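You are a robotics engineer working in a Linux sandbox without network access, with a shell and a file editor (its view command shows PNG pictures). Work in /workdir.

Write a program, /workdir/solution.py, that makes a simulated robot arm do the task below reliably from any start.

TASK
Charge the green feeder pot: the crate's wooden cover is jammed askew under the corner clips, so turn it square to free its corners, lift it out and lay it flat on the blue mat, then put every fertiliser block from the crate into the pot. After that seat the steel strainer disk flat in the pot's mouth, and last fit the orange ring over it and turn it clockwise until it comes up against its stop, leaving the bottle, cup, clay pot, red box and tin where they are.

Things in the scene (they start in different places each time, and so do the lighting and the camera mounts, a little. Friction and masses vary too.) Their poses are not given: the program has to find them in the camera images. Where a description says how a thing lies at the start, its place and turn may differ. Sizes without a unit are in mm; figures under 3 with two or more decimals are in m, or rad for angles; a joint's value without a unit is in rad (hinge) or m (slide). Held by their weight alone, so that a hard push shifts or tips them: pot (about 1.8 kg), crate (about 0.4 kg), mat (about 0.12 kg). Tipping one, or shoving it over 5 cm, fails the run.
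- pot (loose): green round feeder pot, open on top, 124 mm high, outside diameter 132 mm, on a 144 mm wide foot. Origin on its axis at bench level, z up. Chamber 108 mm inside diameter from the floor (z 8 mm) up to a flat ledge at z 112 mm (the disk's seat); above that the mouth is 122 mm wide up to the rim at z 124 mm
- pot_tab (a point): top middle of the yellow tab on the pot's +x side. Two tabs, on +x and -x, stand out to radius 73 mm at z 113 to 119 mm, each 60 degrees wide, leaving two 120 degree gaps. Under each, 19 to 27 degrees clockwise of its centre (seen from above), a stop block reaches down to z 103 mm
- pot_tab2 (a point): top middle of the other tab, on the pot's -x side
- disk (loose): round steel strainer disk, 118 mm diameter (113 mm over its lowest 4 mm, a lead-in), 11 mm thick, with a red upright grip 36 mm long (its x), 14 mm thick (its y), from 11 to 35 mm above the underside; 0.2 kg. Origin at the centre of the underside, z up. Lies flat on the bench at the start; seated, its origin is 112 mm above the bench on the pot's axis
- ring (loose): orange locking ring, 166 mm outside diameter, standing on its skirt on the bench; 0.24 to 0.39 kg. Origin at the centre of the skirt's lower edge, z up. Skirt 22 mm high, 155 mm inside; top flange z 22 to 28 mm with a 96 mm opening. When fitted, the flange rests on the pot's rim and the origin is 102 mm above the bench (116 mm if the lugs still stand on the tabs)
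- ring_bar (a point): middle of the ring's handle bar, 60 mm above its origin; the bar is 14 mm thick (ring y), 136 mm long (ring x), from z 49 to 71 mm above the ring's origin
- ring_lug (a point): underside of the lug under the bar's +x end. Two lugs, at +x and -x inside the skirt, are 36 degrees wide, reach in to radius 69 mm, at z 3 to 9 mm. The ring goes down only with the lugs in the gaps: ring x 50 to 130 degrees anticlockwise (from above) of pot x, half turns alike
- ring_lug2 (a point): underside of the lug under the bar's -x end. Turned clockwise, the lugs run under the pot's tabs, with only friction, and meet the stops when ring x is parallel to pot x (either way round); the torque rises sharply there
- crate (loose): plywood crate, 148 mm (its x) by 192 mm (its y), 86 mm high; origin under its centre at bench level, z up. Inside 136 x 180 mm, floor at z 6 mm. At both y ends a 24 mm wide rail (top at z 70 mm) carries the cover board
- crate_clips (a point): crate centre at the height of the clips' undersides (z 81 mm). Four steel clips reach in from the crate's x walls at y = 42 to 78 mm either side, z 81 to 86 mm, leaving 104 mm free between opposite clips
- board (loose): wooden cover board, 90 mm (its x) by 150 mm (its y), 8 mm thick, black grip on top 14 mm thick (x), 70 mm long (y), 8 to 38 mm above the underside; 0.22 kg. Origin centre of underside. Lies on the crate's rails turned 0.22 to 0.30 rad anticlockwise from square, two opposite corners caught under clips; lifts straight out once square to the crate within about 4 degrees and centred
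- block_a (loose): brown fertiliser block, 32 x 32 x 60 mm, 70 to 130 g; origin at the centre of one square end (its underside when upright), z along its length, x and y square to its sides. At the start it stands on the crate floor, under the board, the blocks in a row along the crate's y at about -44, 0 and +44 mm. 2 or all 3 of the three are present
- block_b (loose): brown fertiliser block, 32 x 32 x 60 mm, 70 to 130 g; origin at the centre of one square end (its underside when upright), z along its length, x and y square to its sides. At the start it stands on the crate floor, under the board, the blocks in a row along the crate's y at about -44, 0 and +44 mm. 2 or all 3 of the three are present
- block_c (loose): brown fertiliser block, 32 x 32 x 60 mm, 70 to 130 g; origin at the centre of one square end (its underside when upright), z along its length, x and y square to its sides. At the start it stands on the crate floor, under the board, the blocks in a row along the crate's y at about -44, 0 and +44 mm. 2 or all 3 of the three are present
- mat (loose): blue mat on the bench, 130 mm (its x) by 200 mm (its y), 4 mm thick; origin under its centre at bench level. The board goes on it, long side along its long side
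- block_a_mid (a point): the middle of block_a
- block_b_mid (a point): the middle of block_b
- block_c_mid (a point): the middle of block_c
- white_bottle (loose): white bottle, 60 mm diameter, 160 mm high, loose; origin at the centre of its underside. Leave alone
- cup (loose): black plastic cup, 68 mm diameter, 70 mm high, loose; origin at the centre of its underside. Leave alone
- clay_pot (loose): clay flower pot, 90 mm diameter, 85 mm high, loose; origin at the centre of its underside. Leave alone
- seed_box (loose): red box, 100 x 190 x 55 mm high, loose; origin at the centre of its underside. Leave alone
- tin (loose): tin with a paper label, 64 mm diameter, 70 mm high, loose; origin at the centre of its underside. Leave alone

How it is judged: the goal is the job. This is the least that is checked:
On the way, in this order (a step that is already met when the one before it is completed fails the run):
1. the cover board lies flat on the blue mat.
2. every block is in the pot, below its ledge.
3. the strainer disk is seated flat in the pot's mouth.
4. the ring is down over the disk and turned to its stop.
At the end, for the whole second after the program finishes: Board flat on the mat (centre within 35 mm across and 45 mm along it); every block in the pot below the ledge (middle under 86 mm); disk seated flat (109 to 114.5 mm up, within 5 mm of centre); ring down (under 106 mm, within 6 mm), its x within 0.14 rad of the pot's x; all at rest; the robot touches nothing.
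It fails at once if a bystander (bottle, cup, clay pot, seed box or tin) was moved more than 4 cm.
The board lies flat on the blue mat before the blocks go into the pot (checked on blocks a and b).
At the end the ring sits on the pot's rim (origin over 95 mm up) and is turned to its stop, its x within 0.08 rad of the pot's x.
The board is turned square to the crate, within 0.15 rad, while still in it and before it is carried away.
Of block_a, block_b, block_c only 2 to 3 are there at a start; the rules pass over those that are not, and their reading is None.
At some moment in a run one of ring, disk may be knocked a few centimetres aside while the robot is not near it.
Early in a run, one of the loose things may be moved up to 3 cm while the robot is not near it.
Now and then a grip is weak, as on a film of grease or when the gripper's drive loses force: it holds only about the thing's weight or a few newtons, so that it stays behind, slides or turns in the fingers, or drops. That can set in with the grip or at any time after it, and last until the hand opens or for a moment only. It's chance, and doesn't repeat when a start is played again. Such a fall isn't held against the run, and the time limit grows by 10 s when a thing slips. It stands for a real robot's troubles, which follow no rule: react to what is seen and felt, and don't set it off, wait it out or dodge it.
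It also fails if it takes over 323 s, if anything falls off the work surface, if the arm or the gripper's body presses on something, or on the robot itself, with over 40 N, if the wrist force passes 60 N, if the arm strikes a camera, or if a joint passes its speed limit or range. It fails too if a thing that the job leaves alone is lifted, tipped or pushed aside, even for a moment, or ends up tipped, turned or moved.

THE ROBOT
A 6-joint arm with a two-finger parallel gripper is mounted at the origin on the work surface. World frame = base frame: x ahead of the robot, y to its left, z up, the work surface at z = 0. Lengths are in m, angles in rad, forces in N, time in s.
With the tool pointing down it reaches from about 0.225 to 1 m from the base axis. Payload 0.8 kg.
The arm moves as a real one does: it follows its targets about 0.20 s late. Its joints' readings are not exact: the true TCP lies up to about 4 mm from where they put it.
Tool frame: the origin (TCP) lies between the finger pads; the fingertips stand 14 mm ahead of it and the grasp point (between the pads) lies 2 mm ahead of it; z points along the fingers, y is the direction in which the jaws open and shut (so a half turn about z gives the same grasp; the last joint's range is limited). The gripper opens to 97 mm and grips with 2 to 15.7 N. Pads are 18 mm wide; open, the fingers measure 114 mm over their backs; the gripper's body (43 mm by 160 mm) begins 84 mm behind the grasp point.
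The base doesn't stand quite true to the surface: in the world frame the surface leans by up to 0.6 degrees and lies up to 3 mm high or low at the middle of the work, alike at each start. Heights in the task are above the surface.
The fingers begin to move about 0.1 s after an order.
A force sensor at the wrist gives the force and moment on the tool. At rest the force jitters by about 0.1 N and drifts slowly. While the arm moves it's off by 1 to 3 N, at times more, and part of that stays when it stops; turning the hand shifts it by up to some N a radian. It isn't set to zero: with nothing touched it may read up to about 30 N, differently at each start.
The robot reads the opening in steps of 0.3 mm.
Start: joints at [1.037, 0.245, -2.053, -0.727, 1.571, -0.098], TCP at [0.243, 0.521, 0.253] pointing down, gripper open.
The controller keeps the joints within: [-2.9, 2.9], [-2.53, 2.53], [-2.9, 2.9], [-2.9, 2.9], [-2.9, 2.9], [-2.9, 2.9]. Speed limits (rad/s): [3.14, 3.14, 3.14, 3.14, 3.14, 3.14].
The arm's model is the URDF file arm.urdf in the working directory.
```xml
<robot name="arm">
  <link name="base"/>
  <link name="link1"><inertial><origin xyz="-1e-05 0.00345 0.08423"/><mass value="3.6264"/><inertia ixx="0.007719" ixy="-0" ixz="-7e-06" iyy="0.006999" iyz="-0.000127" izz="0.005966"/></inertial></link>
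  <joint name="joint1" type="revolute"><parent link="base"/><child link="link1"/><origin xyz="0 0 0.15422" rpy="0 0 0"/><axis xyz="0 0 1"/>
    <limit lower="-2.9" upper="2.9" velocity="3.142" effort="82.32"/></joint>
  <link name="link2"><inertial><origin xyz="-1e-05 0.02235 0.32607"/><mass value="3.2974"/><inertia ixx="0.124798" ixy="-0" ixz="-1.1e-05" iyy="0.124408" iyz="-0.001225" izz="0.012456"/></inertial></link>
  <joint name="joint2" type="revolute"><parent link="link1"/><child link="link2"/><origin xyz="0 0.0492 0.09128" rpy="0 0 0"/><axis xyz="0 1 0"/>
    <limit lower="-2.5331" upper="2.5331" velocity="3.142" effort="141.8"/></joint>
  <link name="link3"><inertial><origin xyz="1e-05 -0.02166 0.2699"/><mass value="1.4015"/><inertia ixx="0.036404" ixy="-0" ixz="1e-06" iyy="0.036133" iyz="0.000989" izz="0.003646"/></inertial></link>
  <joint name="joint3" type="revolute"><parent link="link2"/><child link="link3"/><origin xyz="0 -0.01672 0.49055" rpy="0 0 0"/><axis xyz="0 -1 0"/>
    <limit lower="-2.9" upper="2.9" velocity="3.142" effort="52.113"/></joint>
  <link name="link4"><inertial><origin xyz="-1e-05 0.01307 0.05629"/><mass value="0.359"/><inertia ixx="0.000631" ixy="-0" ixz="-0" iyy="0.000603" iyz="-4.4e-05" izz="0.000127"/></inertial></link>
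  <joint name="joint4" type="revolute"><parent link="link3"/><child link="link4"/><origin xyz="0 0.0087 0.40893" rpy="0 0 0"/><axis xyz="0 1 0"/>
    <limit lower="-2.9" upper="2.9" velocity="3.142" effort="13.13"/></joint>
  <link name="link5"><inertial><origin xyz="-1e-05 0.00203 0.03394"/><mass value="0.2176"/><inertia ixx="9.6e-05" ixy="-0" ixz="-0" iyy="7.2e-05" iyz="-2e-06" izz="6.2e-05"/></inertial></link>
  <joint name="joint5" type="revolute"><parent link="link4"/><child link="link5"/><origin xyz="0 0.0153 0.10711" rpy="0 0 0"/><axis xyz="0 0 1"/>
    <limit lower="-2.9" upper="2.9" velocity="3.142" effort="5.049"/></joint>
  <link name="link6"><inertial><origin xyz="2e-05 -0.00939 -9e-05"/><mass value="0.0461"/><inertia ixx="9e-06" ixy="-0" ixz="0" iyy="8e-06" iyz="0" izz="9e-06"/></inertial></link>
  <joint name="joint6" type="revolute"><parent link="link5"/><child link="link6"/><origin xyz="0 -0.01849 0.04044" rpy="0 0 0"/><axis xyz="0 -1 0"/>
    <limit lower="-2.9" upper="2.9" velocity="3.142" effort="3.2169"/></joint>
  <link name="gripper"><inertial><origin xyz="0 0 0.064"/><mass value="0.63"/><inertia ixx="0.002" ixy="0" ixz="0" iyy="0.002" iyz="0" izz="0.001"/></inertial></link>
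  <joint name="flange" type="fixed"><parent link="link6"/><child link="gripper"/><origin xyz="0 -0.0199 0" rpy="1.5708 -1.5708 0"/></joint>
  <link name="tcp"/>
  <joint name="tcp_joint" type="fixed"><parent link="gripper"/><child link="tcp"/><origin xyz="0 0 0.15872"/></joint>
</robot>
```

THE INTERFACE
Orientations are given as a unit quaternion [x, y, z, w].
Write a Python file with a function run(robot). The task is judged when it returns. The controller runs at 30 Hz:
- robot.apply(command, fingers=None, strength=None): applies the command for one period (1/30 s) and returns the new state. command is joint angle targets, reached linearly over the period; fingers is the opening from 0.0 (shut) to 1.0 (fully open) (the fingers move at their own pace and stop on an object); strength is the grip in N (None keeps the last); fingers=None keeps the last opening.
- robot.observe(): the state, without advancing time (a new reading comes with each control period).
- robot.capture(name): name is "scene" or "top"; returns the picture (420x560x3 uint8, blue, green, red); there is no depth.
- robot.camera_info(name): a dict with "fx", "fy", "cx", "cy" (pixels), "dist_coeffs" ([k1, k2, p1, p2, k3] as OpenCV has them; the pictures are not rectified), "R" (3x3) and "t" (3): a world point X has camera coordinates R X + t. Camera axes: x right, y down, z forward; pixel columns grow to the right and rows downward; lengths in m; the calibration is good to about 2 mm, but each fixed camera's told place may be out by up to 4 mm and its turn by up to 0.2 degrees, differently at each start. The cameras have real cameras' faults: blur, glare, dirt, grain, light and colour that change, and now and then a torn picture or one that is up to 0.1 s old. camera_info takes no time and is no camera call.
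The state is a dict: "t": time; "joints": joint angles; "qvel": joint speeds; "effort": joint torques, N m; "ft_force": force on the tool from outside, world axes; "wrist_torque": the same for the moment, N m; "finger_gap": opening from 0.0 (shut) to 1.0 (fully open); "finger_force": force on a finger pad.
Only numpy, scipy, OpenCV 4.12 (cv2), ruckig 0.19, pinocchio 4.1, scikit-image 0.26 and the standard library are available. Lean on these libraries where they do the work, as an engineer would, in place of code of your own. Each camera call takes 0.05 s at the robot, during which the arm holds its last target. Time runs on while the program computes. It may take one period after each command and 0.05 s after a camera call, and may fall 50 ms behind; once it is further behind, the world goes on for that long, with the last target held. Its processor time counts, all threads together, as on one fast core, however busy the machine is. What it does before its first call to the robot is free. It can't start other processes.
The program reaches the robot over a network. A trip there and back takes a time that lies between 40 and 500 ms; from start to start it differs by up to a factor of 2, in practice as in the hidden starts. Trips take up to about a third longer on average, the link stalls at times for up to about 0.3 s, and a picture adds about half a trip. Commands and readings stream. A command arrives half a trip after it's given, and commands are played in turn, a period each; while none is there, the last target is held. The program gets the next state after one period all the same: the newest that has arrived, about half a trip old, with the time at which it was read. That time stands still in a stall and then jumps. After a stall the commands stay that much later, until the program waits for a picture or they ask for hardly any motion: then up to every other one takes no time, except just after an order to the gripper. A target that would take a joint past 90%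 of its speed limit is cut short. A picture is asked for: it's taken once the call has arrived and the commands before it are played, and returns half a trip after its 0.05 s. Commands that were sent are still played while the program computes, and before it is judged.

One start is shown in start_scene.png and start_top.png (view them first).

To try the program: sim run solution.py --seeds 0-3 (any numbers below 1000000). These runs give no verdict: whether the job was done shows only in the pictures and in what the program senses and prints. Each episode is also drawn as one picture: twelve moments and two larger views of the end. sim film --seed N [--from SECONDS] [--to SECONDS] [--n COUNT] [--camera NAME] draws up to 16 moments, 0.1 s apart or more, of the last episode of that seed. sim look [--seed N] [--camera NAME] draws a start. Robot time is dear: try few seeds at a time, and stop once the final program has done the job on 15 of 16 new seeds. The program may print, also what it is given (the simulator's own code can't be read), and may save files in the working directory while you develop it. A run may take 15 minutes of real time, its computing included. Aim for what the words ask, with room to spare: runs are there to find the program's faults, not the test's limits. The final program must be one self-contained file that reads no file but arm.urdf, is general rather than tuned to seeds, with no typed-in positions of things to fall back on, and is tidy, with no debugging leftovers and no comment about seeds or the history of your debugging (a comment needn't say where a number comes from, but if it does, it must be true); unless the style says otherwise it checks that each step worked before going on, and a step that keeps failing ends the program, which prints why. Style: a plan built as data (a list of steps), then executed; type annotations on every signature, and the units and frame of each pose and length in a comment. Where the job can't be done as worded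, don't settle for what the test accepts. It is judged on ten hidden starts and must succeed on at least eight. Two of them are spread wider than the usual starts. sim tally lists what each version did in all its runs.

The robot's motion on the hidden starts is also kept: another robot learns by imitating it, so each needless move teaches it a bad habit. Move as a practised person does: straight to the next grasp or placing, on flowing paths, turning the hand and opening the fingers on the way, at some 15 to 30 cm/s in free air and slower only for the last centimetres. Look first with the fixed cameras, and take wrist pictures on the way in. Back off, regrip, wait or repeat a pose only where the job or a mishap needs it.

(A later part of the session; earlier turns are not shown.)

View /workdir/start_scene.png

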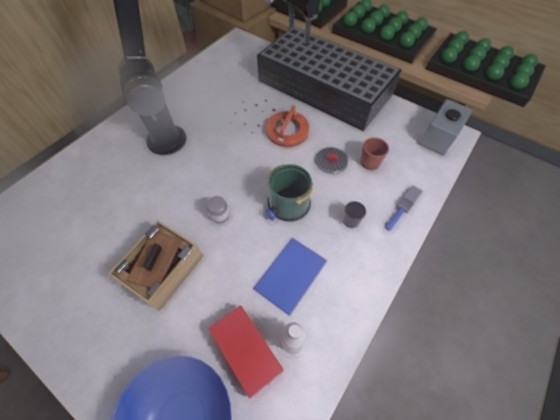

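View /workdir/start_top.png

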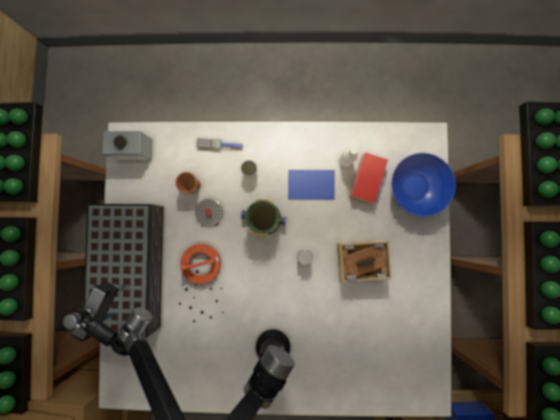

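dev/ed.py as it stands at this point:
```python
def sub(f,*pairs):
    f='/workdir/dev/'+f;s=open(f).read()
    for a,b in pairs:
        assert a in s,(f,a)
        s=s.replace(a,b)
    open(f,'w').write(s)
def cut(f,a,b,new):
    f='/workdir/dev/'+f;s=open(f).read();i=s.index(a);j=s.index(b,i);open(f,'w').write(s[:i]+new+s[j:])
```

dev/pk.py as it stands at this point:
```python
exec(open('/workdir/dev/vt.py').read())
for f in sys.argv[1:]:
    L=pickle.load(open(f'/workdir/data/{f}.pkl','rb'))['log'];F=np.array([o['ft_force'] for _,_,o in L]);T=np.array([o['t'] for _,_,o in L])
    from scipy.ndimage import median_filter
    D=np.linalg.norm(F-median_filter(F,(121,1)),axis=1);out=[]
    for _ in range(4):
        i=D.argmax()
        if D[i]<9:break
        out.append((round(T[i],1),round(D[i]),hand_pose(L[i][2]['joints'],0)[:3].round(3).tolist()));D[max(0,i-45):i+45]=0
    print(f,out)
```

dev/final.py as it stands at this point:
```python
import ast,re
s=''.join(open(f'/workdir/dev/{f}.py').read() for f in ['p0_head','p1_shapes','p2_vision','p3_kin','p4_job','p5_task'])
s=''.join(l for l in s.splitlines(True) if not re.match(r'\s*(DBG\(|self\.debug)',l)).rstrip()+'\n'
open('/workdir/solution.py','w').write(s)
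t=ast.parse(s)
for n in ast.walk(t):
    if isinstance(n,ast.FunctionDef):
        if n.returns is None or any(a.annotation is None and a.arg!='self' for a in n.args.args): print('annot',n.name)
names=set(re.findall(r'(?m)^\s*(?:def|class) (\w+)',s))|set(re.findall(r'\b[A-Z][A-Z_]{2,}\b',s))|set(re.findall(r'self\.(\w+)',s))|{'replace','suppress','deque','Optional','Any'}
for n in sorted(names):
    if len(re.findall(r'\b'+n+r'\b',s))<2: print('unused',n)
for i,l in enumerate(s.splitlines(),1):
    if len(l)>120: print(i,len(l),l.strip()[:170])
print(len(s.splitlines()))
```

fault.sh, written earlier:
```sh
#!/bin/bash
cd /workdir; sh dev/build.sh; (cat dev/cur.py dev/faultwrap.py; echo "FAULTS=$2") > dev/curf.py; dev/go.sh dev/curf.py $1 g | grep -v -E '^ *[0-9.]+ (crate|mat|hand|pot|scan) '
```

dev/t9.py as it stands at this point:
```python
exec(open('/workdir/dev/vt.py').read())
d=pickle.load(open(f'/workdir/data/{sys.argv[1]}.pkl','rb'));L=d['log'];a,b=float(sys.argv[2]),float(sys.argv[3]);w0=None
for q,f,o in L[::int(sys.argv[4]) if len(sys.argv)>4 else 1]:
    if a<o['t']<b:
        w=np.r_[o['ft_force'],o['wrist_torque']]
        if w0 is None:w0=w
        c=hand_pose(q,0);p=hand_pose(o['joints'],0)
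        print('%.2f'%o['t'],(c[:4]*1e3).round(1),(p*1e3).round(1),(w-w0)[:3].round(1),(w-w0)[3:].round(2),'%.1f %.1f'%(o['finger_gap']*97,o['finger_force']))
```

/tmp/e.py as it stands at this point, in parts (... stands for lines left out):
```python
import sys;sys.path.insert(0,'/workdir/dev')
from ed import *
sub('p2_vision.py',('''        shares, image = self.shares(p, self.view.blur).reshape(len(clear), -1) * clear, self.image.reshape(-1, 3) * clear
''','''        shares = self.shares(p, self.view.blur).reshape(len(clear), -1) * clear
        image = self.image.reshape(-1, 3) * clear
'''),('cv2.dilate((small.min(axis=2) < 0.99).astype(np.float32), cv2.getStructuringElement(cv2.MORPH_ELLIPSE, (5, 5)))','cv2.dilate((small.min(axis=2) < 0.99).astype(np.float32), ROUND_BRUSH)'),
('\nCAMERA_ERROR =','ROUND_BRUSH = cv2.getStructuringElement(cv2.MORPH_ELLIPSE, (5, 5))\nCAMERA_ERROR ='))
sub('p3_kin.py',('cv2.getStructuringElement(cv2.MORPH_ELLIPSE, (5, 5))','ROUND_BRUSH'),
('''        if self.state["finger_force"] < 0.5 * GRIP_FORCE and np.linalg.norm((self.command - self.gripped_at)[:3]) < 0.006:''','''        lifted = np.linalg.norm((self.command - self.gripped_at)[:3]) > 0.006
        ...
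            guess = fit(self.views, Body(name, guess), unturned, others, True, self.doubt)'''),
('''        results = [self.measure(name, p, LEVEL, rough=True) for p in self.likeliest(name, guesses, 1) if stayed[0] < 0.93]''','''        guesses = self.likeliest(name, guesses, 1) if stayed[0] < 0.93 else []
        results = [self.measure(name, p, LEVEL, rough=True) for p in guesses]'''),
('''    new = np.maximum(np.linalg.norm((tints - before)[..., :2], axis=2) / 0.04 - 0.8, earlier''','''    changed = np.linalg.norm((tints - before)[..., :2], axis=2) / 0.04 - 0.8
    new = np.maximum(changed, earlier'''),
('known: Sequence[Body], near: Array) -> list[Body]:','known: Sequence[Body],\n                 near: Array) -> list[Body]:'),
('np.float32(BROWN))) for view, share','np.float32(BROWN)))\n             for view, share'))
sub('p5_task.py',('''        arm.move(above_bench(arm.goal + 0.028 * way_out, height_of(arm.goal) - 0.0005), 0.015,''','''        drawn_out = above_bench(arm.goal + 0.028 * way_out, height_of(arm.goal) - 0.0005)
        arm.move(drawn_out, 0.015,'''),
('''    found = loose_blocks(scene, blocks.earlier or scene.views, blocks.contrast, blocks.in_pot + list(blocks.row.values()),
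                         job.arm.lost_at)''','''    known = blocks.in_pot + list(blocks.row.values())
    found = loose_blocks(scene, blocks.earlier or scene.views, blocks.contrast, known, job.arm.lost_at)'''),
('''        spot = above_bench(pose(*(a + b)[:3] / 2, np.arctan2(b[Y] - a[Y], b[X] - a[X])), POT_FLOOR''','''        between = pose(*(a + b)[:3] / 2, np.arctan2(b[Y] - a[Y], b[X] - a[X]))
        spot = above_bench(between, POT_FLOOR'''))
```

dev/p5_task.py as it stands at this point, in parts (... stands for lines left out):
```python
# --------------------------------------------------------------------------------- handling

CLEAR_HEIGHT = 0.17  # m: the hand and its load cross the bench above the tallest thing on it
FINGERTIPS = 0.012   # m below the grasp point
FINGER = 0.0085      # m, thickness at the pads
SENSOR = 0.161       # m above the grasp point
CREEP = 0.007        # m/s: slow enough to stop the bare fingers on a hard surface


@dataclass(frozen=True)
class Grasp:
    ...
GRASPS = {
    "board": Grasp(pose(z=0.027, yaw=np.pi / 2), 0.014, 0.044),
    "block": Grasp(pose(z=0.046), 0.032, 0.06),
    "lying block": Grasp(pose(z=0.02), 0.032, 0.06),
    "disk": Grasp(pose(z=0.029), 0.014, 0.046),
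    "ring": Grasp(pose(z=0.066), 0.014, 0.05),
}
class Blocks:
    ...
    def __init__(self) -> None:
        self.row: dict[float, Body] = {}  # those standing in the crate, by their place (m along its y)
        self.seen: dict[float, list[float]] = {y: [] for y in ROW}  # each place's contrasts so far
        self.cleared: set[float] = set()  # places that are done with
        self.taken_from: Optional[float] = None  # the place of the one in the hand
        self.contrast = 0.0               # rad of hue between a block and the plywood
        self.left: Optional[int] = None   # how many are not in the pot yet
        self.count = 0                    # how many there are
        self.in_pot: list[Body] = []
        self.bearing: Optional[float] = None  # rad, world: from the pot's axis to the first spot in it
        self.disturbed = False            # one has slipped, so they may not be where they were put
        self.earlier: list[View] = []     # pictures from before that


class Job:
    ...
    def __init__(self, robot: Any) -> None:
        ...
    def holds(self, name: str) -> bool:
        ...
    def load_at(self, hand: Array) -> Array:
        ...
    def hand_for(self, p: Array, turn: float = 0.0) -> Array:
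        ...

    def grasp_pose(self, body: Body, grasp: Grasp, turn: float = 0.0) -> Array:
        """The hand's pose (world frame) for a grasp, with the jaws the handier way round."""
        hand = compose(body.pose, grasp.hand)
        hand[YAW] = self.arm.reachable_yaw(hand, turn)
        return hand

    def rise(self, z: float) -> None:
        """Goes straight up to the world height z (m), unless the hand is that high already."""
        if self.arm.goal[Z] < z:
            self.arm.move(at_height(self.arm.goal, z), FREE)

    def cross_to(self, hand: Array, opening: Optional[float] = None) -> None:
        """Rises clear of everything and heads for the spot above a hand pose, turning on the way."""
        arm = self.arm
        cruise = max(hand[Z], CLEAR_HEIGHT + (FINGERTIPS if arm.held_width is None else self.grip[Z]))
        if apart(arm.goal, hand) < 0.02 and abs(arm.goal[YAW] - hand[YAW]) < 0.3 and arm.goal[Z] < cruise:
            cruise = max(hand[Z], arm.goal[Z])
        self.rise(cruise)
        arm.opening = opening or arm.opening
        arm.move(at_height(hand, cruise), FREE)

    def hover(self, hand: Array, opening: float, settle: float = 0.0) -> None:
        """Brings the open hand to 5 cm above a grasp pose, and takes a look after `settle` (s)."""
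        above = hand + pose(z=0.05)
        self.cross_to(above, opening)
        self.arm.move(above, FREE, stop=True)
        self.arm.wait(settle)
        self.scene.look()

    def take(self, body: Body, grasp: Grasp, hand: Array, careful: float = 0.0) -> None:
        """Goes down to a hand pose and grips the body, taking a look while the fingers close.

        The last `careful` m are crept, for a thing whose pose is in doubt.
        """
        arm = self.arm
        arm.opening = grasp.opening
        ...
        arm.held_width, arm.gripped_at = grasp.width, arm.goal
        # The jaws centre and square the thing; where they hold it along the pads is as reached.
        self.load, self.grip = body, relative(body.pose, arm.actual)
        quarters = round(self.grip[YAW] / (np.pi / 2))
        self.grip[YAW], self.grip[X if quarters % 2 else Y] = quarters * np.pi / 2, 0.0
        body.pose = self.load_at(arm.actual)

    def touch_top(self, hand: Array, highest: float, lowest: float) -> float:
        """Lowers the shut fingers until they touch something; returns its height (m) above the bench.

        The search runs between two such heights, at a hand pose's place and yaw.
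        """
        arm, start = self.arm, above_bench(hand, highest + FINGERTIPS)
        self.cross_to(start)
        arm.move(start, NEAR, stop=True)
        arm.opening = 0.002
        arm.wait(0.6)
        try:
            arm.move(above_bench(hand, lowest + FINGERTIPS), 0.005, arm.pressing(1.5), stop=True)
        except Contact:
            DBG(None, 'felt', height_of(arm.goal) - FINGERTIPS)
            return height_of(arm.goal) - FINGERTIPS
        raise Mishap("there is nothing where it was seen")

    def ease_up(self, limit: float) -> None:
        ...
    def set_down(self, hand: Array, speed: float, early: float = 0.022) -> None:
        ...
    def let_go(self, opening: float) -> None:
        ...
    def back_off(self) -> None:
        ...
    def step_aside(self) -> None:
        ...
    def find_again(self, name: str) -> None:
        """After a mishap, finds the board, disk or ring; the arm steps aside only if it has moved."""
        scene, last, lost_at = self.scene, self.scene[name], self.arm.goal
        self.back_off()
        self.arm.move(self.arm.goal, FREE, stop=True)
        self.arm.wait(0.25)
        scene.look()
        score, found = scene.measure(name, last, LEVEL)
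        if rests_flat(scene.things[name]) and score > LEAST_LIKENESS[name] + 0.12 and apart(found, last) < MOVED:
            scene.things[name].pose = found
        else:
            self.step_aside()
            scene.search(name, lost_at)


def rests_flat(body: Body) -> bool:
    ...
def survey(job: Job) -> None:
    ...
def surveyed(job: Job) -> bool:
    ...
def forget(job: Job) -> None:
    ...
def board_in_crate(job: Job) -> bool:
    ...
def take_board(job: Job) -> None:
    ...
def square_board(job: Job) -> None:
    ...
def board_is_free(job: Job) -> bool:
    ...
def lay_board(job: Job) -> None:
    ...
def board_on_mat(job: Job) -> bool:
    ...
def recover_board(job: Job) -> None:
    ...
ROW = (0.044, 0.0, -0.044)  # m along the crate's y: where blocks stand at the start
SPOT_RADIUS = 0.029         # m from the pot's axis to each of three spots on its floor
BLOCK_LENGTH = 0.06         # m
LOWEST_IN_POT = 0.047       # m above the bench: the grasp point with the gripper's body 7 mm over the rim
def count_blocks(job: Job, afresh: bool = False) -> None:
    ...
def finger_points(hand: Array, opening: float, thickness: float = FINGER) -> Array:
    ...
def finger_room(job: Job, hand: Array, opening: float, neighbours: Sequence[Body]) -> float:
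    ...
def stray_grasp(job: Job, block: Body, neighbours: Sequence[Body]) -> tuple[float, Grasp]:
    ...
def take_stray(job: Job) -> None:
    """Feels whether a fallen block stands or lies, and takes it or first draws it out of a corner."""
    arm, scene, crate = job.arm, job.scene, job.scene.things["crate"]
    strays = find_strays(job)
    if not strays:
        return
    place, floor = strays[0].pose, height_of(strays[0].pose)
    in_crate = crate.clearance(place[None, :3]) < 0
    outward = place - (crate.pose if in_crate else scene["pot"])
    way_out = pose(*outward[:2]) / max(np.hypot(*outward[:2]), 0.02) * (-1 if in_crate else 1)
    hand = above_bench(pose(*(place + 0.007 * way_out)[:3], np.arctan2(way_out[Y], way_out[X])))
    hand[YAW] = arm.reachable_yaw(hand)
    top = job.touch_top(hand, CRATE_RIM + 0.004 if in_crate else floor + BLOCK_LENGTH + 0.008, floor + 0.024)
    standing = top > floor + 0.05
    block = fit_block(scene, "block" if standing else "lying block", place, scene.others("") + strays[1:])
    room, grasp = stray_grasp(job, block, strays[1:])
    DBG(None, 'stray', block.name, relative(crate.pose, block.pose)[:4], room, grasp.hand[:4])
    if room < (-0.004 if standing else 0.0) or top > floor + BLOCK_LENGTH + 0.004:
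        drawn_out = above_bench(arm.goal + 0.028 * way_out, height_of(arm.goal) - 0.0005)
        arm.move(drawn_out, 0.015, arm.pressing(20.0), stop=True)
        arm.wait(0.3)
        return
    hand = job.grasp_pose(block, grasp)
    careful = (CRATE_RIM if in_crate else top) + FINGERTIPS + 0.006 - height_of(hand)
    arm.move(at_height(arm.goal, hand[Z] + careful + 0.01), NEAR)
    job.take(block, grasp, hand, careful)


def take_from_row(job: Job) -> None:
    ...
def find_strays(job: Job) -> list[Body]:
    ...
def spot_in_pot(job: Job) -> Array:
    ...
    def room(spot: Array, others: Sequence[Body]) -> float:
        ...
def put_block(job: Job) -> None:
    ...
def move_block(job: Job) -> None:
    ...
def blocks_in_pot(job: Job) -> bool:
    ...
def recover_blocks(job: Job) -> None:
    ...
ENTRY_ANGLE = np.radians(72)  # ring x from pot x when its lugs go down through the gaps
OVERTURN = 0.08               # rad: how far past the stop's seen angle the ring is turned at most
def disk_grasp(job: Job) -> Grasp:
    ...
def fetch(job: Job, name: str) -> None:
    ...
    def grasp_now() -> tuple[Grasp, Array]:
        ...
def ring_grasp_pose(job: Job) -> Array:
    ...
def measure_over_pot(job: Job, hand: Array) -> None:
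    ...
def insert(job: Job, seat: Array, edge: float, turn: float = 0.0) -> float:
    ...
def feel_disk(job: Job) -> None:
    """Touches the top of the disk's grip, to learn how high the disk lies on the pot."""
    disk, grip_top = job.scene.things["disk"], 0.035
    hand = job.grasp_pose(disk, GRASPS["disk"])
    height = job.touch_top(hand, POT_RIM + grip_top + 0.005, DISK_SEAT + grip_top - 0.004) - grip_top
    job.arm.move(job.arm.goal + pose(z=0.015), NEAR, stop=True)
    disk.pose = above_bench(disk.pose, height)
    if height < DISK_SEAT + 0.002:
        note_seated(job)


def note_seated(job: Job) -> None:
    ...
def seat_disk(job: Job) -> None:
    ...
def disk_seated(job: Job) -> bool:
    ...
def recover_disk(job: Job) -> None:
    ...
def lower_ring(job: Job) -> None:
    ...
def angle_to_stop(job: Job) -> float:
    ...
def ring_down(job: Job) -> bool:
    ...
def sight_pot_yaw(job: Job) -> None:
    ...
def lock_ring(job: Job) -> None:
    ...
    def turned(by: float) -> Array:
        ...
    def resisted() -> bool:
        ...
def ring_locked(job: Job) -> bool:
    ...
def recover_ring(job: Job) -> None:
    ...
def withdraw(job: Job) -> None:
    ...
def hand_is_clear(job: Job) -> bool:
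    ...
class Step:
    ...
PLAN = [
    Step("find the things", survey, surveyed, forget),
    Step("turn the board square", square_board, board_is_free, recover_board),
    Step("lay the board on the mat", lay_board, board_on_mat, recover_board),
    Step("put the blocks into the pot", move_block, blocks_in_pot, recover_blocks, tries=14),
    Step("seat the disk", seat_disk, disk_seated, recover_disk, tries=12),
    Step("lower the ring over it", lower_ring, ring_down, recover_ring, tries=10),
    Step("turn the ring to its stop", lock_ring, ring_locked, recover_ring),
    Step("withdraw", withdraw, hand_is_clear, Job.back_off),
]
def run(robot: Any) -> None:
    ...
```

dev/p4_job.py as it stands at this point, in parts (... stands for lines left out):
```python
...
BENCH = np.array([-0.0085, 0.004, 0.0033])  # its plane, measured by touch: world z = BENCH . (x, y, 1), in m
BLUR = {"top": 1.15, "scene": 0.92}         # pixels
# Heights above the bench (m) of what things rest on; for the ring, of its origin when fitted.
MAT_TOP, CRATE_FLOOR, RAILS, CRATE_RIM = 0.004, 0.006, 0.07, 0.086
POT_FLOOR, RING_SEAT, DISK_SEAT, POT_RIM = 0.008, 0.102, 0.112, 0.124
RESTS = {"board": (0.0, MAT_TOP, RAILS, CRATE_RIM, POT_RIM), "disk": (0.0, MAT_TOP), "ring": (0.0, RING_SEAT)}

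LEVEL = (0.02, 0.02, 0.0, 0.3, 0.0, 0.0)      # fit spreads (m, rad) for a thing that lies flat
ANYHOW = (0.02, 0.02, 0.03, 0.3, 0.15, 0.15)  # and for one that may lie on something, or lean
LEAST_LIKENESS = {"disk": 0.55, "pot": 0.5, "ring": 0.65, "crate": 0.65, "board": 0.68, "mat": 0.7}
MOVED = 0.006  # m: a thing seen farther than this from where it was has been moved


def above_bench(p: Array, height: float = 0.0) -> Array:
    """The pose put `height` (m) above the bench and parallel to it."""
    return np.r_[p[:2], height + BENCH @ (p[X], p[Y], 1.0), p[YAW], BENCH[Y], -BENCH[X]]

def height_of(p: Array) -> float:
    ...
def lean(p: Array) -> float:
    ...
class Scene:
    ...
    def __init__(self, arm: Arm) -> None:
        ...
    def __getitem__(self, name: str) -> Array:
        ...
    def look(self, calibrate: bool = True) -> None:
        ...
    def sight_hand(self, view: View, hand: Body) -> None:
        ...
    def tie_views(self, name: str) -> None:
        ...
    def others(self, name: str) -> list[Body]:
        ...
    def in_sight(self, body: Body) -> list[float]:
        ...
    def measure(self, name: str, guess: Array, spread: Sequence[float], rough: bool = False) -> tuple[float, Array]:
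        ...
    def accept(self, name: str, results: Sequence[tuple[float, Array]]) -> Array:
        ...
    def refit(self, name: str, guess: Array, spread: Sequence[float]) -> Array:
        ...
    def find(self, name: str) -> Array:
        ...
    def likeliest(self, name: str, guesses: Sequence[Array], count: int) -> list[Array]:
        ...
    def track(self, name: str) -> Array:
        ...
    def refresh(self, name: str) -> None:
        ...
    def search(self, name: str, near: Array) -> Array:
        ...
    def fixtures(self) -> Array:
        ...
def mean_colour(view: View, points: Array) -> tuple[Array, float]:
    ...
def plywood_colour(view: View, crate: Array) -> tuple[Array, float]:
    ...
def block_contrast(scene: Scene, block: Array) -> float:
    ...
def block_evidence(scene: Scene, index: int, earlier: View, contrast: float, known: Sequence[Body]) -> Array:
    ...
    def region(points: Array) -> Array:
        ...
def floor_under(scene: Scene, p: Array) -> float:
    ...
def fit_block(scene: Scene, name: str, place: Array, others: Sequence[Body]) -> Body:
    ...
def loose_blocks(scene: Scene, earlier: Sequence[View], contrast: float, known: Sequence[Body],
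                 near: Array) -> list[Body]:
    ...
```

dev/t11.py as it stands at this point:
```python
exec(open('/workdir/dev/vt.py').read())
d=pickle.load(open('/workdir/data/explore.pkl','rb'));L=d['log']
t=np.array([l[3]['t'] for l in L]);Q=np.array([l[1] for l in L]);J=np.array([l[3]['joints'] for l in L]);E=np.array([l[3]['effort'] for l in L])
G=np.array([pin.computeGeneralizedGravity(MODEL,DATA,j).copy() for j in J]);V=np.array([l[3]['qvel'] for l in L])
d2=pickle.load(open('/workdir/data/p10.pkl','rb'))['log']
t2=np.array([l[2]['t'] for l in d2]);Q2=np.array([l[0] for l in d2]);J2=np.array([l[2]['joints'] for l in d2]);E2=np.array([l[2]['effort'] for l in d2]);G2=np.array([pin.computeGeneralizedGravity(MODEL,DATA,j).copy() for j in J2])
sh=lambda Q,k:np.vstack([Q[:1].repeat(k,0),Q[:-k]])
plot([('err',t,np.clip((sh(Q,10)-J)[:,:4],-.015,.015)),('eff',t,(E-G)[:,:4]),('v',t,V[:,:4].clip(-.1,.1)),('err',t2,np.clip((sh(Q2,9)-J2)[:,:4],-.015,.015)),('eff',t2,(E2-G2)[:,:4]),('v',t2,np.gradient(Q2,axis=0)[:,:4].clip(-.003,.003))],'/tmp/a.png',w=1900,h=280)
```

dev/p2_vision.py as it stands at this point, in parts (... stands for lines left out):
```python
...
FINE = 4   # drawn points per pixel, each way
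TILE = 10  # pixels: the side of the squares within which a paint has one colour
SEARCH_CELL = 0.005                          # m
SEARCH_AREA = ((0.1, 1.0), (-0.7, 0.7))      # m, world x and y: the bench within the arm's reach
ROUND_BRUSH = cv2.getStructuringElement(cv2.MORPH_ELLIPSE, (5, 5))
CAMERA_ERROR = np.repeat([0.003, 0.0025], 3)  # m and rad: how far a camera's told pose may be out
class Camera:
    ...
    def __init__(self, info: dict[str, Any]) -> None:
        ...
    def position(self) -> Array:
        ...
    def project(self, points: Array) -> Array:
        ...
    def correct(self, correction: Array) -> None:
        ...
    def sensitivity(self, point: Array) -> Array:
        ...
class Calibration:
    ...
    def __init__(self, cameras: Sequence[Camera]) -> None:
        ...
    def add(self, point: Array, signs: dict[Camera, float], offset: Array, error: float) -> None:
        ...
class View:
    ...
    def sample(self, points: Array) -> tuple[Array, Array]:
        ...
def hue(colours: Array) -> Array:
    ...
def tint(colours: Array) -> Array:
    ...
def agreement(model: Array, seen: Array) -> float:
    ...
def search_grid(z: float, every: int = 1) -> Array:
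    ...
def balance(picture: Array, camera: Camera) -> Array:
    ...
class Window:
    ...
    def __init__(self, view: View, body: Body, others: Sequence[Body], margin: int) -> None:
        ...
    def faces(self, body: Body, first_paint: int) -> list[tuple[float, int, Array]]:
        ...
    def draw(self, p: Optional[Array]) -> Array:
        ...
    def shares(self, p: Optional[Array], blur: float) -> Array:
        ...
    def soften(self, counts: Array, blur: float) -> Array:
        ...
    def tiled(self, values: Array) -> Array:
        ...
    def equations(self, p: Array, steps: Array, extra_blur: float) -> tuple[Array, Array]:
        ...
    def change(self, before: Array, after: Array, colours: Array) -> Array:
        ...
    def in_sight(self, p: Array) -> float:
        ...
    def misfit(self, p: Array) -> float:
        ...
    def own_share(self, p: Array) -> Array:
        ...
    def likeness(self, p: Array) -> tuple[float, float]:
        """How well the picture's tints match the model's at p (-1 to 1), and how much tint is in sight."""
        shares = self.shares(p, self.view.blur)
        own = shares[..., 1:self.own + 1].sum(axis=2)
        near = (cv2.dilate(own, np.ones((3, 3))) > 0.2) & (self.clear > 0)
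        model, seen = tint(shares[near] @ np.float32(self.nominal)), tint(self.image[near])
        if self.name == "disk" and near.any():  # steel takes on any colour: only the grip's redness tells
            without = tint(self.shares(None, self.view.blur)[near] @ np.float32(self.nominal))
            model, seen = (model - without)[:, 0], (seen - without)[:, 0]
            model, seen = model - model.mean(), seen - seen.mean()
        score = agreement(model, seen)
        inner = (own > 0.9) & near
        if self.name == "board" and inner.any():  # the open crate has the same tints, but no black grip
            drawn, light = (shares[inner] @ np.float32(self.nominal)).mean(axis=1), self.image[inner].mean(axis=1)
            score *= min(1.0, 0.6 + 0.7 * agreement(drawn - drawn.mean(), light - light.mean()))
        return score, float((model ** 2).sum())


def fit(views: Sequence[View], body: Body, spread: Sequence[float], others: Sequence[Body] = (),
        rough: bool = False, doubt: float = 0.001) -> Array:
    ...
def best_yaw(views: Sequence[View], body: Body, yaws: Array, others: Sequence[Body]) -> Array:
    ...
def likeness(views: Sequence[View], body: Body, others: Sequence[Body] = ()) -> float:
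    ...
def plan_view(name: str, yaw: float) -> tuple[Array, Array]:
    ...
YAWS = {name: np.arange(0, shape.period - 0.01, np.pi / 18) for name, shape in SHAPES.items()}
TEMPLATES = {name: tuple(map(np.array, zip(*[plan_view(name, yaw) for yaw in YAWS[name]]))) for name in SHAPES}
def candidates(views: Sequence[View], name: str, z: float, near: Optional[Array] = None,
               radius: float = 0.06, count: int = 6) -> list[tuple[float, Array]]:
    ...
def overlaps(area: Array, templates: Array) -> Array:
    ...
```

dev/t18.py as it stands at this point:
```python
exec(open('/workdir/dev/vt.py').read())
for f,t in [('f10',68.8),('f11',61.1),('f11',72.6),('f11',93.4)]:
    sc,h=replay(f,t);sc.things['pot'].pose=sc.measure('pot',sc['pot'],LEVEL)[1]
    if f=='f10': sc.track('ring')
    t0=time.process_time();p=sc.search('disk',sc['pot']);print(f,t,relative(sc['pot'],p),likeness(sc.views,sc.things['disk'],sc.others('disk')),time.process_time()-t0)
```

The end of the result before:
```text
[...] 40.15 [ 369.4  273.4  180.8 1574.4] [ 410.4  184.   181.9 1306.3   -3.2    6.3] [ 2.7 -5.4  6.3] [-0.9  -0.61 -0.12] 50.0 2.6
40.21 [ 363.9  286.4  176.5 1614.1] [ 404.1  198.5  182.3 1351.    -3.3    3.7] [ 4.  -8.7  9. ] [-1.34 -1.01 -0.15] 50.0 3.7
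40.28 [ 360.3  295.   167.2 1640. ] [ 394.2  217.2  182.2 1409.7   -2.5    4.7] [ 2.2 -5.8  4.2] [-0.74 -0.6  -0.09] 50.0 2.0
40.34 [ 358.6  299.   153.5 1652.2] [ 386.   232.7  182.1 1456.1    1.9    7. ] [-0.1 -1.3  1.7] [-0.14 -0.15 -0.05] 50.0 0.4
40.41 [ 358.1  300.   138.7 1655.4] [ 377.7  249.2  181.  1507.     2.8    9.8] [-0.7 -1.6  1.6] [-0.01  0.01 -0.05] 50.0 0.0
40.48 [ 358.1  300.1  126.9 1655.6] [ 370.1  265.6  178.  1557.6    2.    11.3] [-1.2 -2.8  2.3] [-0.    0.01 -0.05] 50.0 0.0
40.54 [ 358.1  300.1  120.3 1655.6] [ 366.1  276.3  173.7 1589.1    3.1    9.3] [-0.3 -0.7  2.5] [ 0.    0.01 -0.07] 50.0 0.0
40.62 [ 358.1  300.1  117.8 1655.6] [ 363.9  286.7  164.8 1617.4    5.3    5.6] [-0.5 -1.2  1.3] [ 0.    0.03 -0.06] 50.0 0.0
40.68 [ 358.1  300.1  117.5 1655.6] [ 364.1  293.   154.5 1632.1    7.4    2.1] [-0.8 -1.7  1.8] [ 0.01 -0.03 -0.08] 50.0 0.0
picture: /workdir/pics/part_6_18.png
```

```bash
cd /workdir; cat > /tmp/e.py <<'E'
import sys;sys.path.insert(0,'/workdir/dev')
from ed import *
f='p5_task.py'
cut(f,'    def rise(','    def hover(','''    def rise(self, z: float) -> None:
        """Goes straight up to the world height z (m), unless the hand is that high already."""
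        arm = self.arm
        if arm.goal[Z] < z - 0.012 and abs(arm.goal[Z] - arm.command[Z]) < 0.001:
            arm.move(arm.goal + pose(z=0.012), 0.06)  # a brisk start from rest would swing the fingers aside
        if arm.goal[Z] < z:
            arm.move(at_height(arm.goal, z), FREE)

    def cross_to(self, hand: Array, opening: Optional[float] = None) -> None:
        """Rises clear of everything and heads for the spot above a hand pose.

        The hand turns on the way, and the fingers go to `opening` (m) once they are well away.
        """
        arm = self.arm
        cruise = max(hand[Z], CLEAR_HEIGHT + (FINGERTIPS if arm.held_width is None else self.grip[Z]))
        if apart(arm.goal, hand) < 0.02 and abs(arm.goal[YAW] - hand[YAW]) < 0.3 and arm.goal[Z] < cruise:
            cruise = max(hand[Z], arm.goal[Z])
            self.rise(cruise)
        elif arm.goal[Z] < cruise:
            self.rise(max(cruise, arm.goal[Z] + LEAST_RISE))
        arm.move((arm.goal + at_height(hand, cruise)) / 2, FREE)
        arm.opening = opening or arm.opening
        arm.move(at_height(hand, cruise), FREE)

''')
sub(f,('FINGERTIPS = 0.012 ','LEAST_RISE = 0.075   # m: the fingers are then clear of what they left before the path bends\nFINGERTIPS = 0.012 '))
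sub('p4_job.py',('"ring": 0.65','"ring": 0.7'))
E
python /tmp/e.py; dev/fault.sh 18 "[]
def disk_grasp(job): return Grasp(compose(pose(z=.029,yaw=np.pi/2),pose(y=.007)),.036,.082)
_m=measure_over_pot
def measure_over_pot(job,hand):
    _m(job,hand); job.grip[:2]+=(-0.003,0.002) if job.load.name=='disk' else (0.005,0.002)
"; python dev/pk.py g18; python dev/t9.py g18 20.3 21.8 3
```

```text
seed 18: ran (62.07 s, 1.89 s of it while the program computed)
  peaks (forces smoothed over 0.04 s; joint_speed as a share of its limit): {'wrist_N': 11.82, 'joint_speed': 0.61}
  printed:
    0.71 board 0.9539 [0.5137, -0.2553, 0.0679, 0.7913, 0.004, 0.0085]
    0.93 ring 0.9571 [0.3856, 0.3365, 0.0014, 1.6626, 0.004, 0.0085]
    1.03 disk 0.9261 [0.5364, 0.2472, -0.0003, 2.4238, 0.004, 0.0085]
    5.52 board 0.9164 [0.5121, -0.256, 0.0679, 0.7994, 0.004, 0.0085]
    7.10 took board 0.0139 15.6913
    12.05 board 0.8013 [0.6896, -0.0194, 0.0014, 0.0201, 0.004, 0.0085]
    12.12 hues [0.354, 0.3452, -0.1389]
    15.98 took block 0.0324 15.4446
    20.16 hues [0.0758, 0.4292, -0.0794]
    23.91 took block 0.0321 15.6898
    27.92 hues [0.1092, -0.0474, -0.0508]
    28.05 disk 1.0783 [0.5338, 0.2462, -0.0003, 2.4935, 0.004, 0.0085]
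    31.93 disk 1.0695 [0.5346, 0.2458, -0.0002, 2.3978, 0.004, 0.0085]
    33.52 took disk 0.0361 15.7187
    36.52 lev [0.4986, 2.4493] raw [1.7788, 0.1801] [1.0874, 2.4448]
    38.41 contact 0.007 [-3.9182, 2.1747, 9.2495] [0.1558, 0.5758, -0.0391] [0.0182, -0.0278]
    38.4 s, seat the disk: the disk caught on the pot
    42.30 rel [-0.6957, 1.6797]
    42.55 ring 0.9553 [0.3576, 0.3001, 0.0014, 1.6403, 0.004, 0.0085]
    45.38 ring 0.9591 [0.3574, 0.3005, 0.0015, 1.6207, 0.004, 0.0085]
    47.02 took ring 0.0139 15.56
    50.43 lev [0.3571, 0.0288] raw [0.761, 0.3797] [0.1021, -0.1477]
    52.37 contact 0.0178 [0.0743, -0.1194, 2.788] [-0.0707, 0.0733, 0.0196] [-0.0323, -0.0156]
    52.4 s, lower the ring over it: the ring caught on the pot
    56.23 contact 0.0014 [-0.7346, 0.0876, 3.6265] [0.1183, 0.0238, 0.0165] [0.0395, 0.0271]
    58.73 stop at 1.0 0.0006
    59.48 ring 0.97 [0.496, -0.0182, 0.1, -0.4493, 0.0216, -0.0165]
    59.59 rel [-1.5941, -0.2338, 102.0061, -3161.6128, 0.0, 0.0] -0.02
    Done: the pot is charged and locked.
seed 18 drawn, picture: /workdir/pics/film_79_18.png
1 run
g18 [(np.float64(38.4), 14, [0.497, -0.02, 0.147])]
20.40 [  480.3     7.6    58.4 -1052.4] [  480.4     7.7    55.2 -1052.4     3.4     7.6] [0. 0. 0.] [0. 0. 0.] 40.1 0.0
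20.50 [  480.3     7.6    65.6 -1052.4] [  480.4     7.7    55.2 -1052.4     3.4     7.6] [ 0.   0.2 -0.1] [-0.    0.01  0.  ] 40.1 0.0
20.58 [  480.3     7.6    81.3 -1052.4] [  480.4     7.7    55.2 -1052.4     3.4     7.6] [-0.1  0.1  0.1] [-0.01  0.    0.01] 40.1 0.0
20.70 [  480.3     7.6   105.8 -1052.4] [  478.9     7.8    55.1 -1052.4     4.1    14.5] [-0.5  0.3 -0.8] [-0.    0.02  0.02] 40.1 0.0
20.80 [  480.3     7.6   134.1 -1052.4] [  478.      7.9    61.3 -1052.4     4.4    17.7] [ 0.4 -0.5 -1.2] [-0.02 -0.02  0.01] 40.1 0.0
20.90 [  480.6     4.8   159.9 -1052.5] [  476.4     8.1    74.6 -1052.4     4.8    20.8] [-1.2  0.9 -0.3] [-0.01 -0.05  0.01] 40.1 0.1
21.00 [  482.1    -7.    176.3 -1052.6] [  474.1     8.3    94.4 -1052.4     5.2    25.5] [-1.9  0.  -1. ] [-0.01 -0.01  0.02] 40.1 0.0
21.09 [  484.8   -29.4   181.6 -1052.9] [  474.8     8.3   117.7 -1052.4     5.1    23.7] [-0.1  0.4 -0.7] [-0.   -0.01  0.01] 40.1 0.0
21.19 [  488.1   -56.5   182.  -1053.3] [  476.3     7.3   143.1 -1049.9     4.7    19.5] [0.1 0.7 0.1] [ 0.03 -0.    0.01] 40.1 0.0
21.29 [  491.4   -84.    182.  -1053.7] [  478.1    -1.1   162.4 -1046.5     4.6    15.5] [-1.   1.2  2. ] [0.03 0.01 0.01] 40.1 0.0
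21.39 [  494.8  -111.5   182.  -1054. ] [  480.6   -18.3   172.5 -1045.6     5.     14.3] [-0.6 -0.8  0.9] [0.01 0.01 0.01] 40.1 0.0
21.49 [  498.1  -138.9   182.  -1054.4] [  483.4   -41.4   176.3 -1046.3     5.9    15.5] [-0.2 -0.3 -0.1] [-0.01 -0.    0.01] 40.7 0.0
21.60 [  501.4  -166.4   182.  -1054.8] [  487.5   -69.4   180.5 -1047.4     5.4    10.3] [ 0.6 -0.6  0.6] [-0.    0.01  0.01] 52.7 0.0
21.68 [  504.8  -193.9   182.  -1055.2] [  490.6   -91.7   181.8 -1048.      5.4     8.7] [-0.8  0.5 -0.2] [-0.01  0.    0.  ] 58.6 0.0
21.79 [  508.   -220.2   181.4 -1055.5] [  494.5  -120.9   182.1 -1048.8     6.      8.8] [ 0.  -0.4 -0.7] [-0.   -0.01 -0.  ] 59.8 0.0
```

```bash
cd /workdir; python dev/final.py | tail -3; grep -n -i -E 'seed|debug|DBG' solution.py; sim run solution.py --seeds 100-103
```

```text
unused __getitem__
unused run
1900
seed 100: ran (71.85 s, 1.52 s of it while the program computed)
  peaks (forces smoothed over 0.04 s; joint_speed as a share of its limit): {'wrist_N': 7.43, 'joint_speed': 0.67}
  printed:
    24.8 s, put the blocks into the pot: the grip is weak
    Done: the pot is charged and locked.
seed 101: ran (80.67 s, 1.96 s of it while the program computed)
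  peaks (forces smoothed over 0.04 s; joint_speed as a share of its limit): {'wrist_N': 6.37, 'joint_speed': 0.46}
  printed:
    9.6 s, lay the board on the mat: it slipped out of the fingers
    16.0 s, lay the board on the mat: it slipped out of the fingers
    Done: the pot is charged and locked.
seed 102: ran (76.87 s, 2.07 s of it while the program computed)
  peaks (forces smoothed over 0.04 s; joint_speed as a share of its limit): {'wrist_N': 7.21, 'joint_speed': 0.53}
  printed:
    9.1 s, lay the board on the mat: it slipped out of the fingers
    61.7 s, lower the ring over it: it slipped out of the fingers
    Done: the pot is charged and locked.
seed 103: ran (55.09 s, 1.95 s of it while the program computed)
  peaks (forces smoothed over 0.04 s; joint_speed as a share of its limit): {'wrist_N': 7.73, 'joint_speed': 0.52}
  printed:
    Done: the pot is charged and locked.
seed 100 drawn, picture: /workdir/pics/film_83_100.png
seed 101 drawn, picture: /workdir/pics/film_83_101.png
seed 102 drawn, picture: /workdir/pics/film_83_102.png
seed 103 drawn, picture: /workdir/pics/film_83_103.png
4 run
```

```bash
cd /workdir; cat > dev/ends.py <<'E'
import cv2,sys,glob,numpy as np,os
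T=[]
for s in sys.argv[1:]:
    im=cv2.imread(max(glob.glob(f'pics/film_*_{s}.png'),key=os.path.getmtime))
    a=cv2.resize(im[25:210,55:275],(380,320),interpolation=cv2.INTER_CUBIC);b=cv2.resize(im[725:1095,710:1150],(380,320),interpolation=cv2.INTER_AREA)
    c=cv2.resize(im[815:1015,150:440],(464,320),interpolation=cv2.INTER_CUBIC);cv2.putText(a,s,(5,30),0,1,(0,0,255),2);T.append(np.hstack([a,b,c]))
cv2.imwrite('/tmp/a.png',np.vstack(T))
E
python dev/ends.py 100 101 102 103
```

View /tmp/a.png

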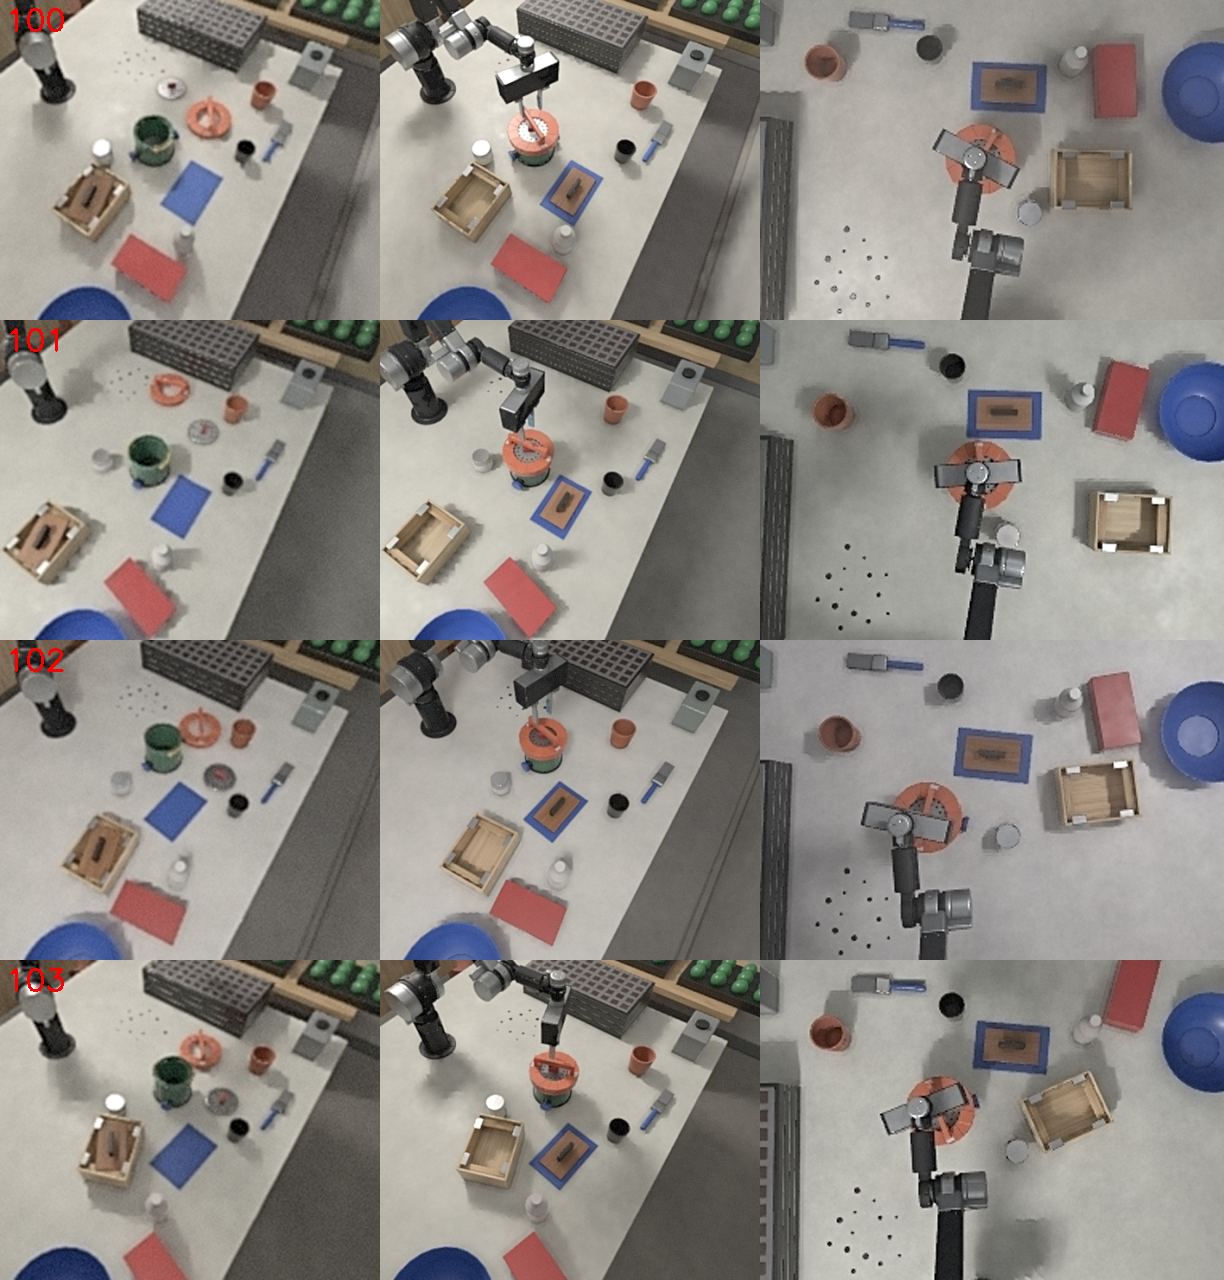

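```bash
cd /workdir; sim run solution.py --seeds 104-107 | grep -v drawn; python dev/ends.py 104 105 106 107
```

View /tmp/a.png

```text
seed 104: ran (70.39 s, 2.36 s of it while the program computed)
  peaks (forces smoothed over 0.04 s; joint_speed as a share of its limit): {'wrist_N': 5.19, 'joint_speed': 0.44}
  printed:
    Done: the pot is charged and locked.
seed 105: ran (63.18 s, 2.01 s of it while the program computed)
  peaks (forces smoothed over 0.04 s; joint_speed as a share of its limit): {'wrist_N': 6.99, 'joint_speed': 0.54}
  printed:
    Done: the pot is charged and locked.
seed 106: ran (59.12 s, 2.83 s of it while the program computed)
  peaks (forces smoothed over 0.04 s; joint_speed as a share of its limit): {'wrist_N': 5.47, 'joint_speed': 0.53}
  printed:
    11.3 s, lay the board on the mat: cannot see the board
    Done: the pot is charged and locked.
seed 107: ran (58.08 s, 1.68 s of it while the program computed)
  peaks (forces smoothed over 0.04 s; joint_speed as a share of its limit): {'wrist_N': 8.49, 'joint_speed': 0.46}
  printed:
    Done: the pot is charged and locked.
4 run
```

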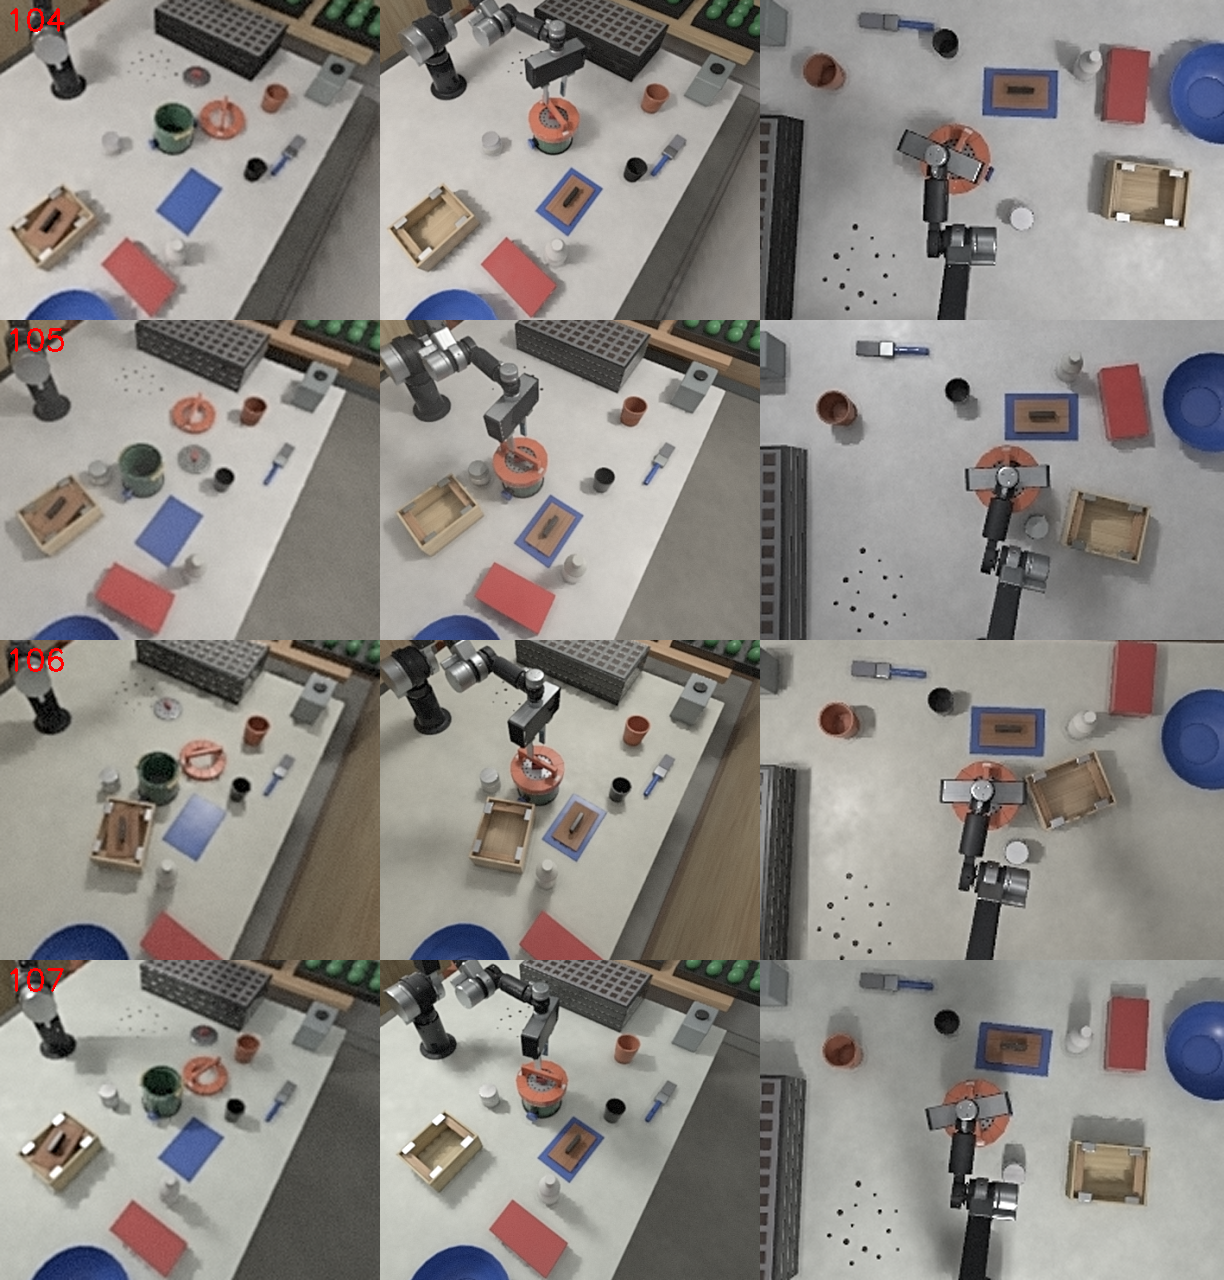

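```bash
cd /workdir; cat > /tmp/e.py <<'E'
import sys;sys.path.insert(0,'/workdir/dev')
from ed import *
f='p5_task.py'
sub('p2_vision.py',('score *= min(1.0, 0.6 + 0.7 * agreement(drawn - drawn.mean(), light - light.mean()))','score *= float(np.clip(0.6 + 0.7 * agreement(drawn - drawn.mean(), light - light.mean()), 0.6, 1.0))'))
sub('p4_job.py',('"board": 0.68','"board": 0.45'),('MOVED = 0.006','PLAIN_LIKENESS = 0.78  # enough to be sure of a thing without searching for a better match\nMOVED = 0.006'))
sub(f,('score > LEAST_LIKENESS[name] + 0.12','score > PLAIN_LIKENESS'),
('''    top = job.touch_top(hand, CRATE_RIM + 0.004 if in_crate else floor + BLOCK_LENGTH + 0.008, floor + 0.024)
''','''    top = job.touch_top(hand, CRATE_RIM + 0.004 if in_crate else floor + BLOCK_LENGTH + 0.008, floor + 0.024)
    if top is None:
        job.blocks.felt_empty.append(place)
        return
'''),
('highest: float, lowest: float) -> float:','highest: float, lowest: float) -> Optional[float]:'),
("The search runs between two such heights, at a hand pose's place and yaw.","The search runs between two such heights, at a hand pose's place and yaw; it may find nothing."),
('''        raise Mishap("there is nothing where it was seen")''','''        return None'''),
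('''    height = job.touch_top(hand, POT_RIM + grip_top + 0.005, DISK_SEAT + grip_top - 0.004) - grip_top
''','''    top = job.touch_top(hand, POT_RIM + grip_top + 0.005, DISK_SEAT + grip_top - 0.004)
    if top is None:
        raise Mishap("the disk is not where it was seen")
    height = top - grip_top
'''),
('''        self.in_pot: list[Body] = []
''','''        self.in_pot: list[Body] = []
        self.felt_empty: list[Array] = []  # poses (world frame) where a block was seen but not felt
'''),
('''known, job.arm.lost_at)
''','''known, job.arm.lost_at)
    found = [block for block in found if all(apart(block.pose, place) > 0.008 for place in blocks.felt_empty)]
'''))
E
python /tmp/e.py; python dev/final.py | tail -3; cat > /tmp/k.py <<'E'
exec(open('/workdir/dev/vt.py').read())
q0=np.array([1.037, 0.245, -2.053, -0.727, 1.571, -0.098])
for z in(.03,.1,.18,.22,.25):
    q=q0.copy();h0=hand_pose(q,1.13);o=[]
    for s in np.linspace(0,1,60): q=solve_joints(h0*(1-s)+s*pose(.45,0,z,0),q)
    for r in np.arange(.45,.19,-.01):
        q=solve_joints(pose(r,0,z,0),q)
        if (abs(q)>MODEL.upperPositionLimit-.02).any(): break
        last=(round(r,2),q.round(2))
    print(z,last)
R=[]
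for s in range(30):
    pass
E
python /tmp/k.py
```

```text
unused __getitem__
unused run
1909
0.03 (np.float64(0.3), array([-0.19,  0.83, -2.87, -2.12,  1.57, -0.19]))
0.1 (np.float64(0.29), array([-0.2 ,  0.35, -2.87, -1.64,  1.57, -0.2 ]))
0.18 (np.float64(0.21), array([-0.27, -0.45, -2.87, -0.85,  1.57, -0.27]))
0.22 (np.float64(0.2), array([-0.29, -0.68, -2.78, -0.54,  1.57, -0.29]))
0.25 (np.float64(0.2), array([-0.29, -0.75, -2.71, -0.39,  1.57, -0.29]))
```

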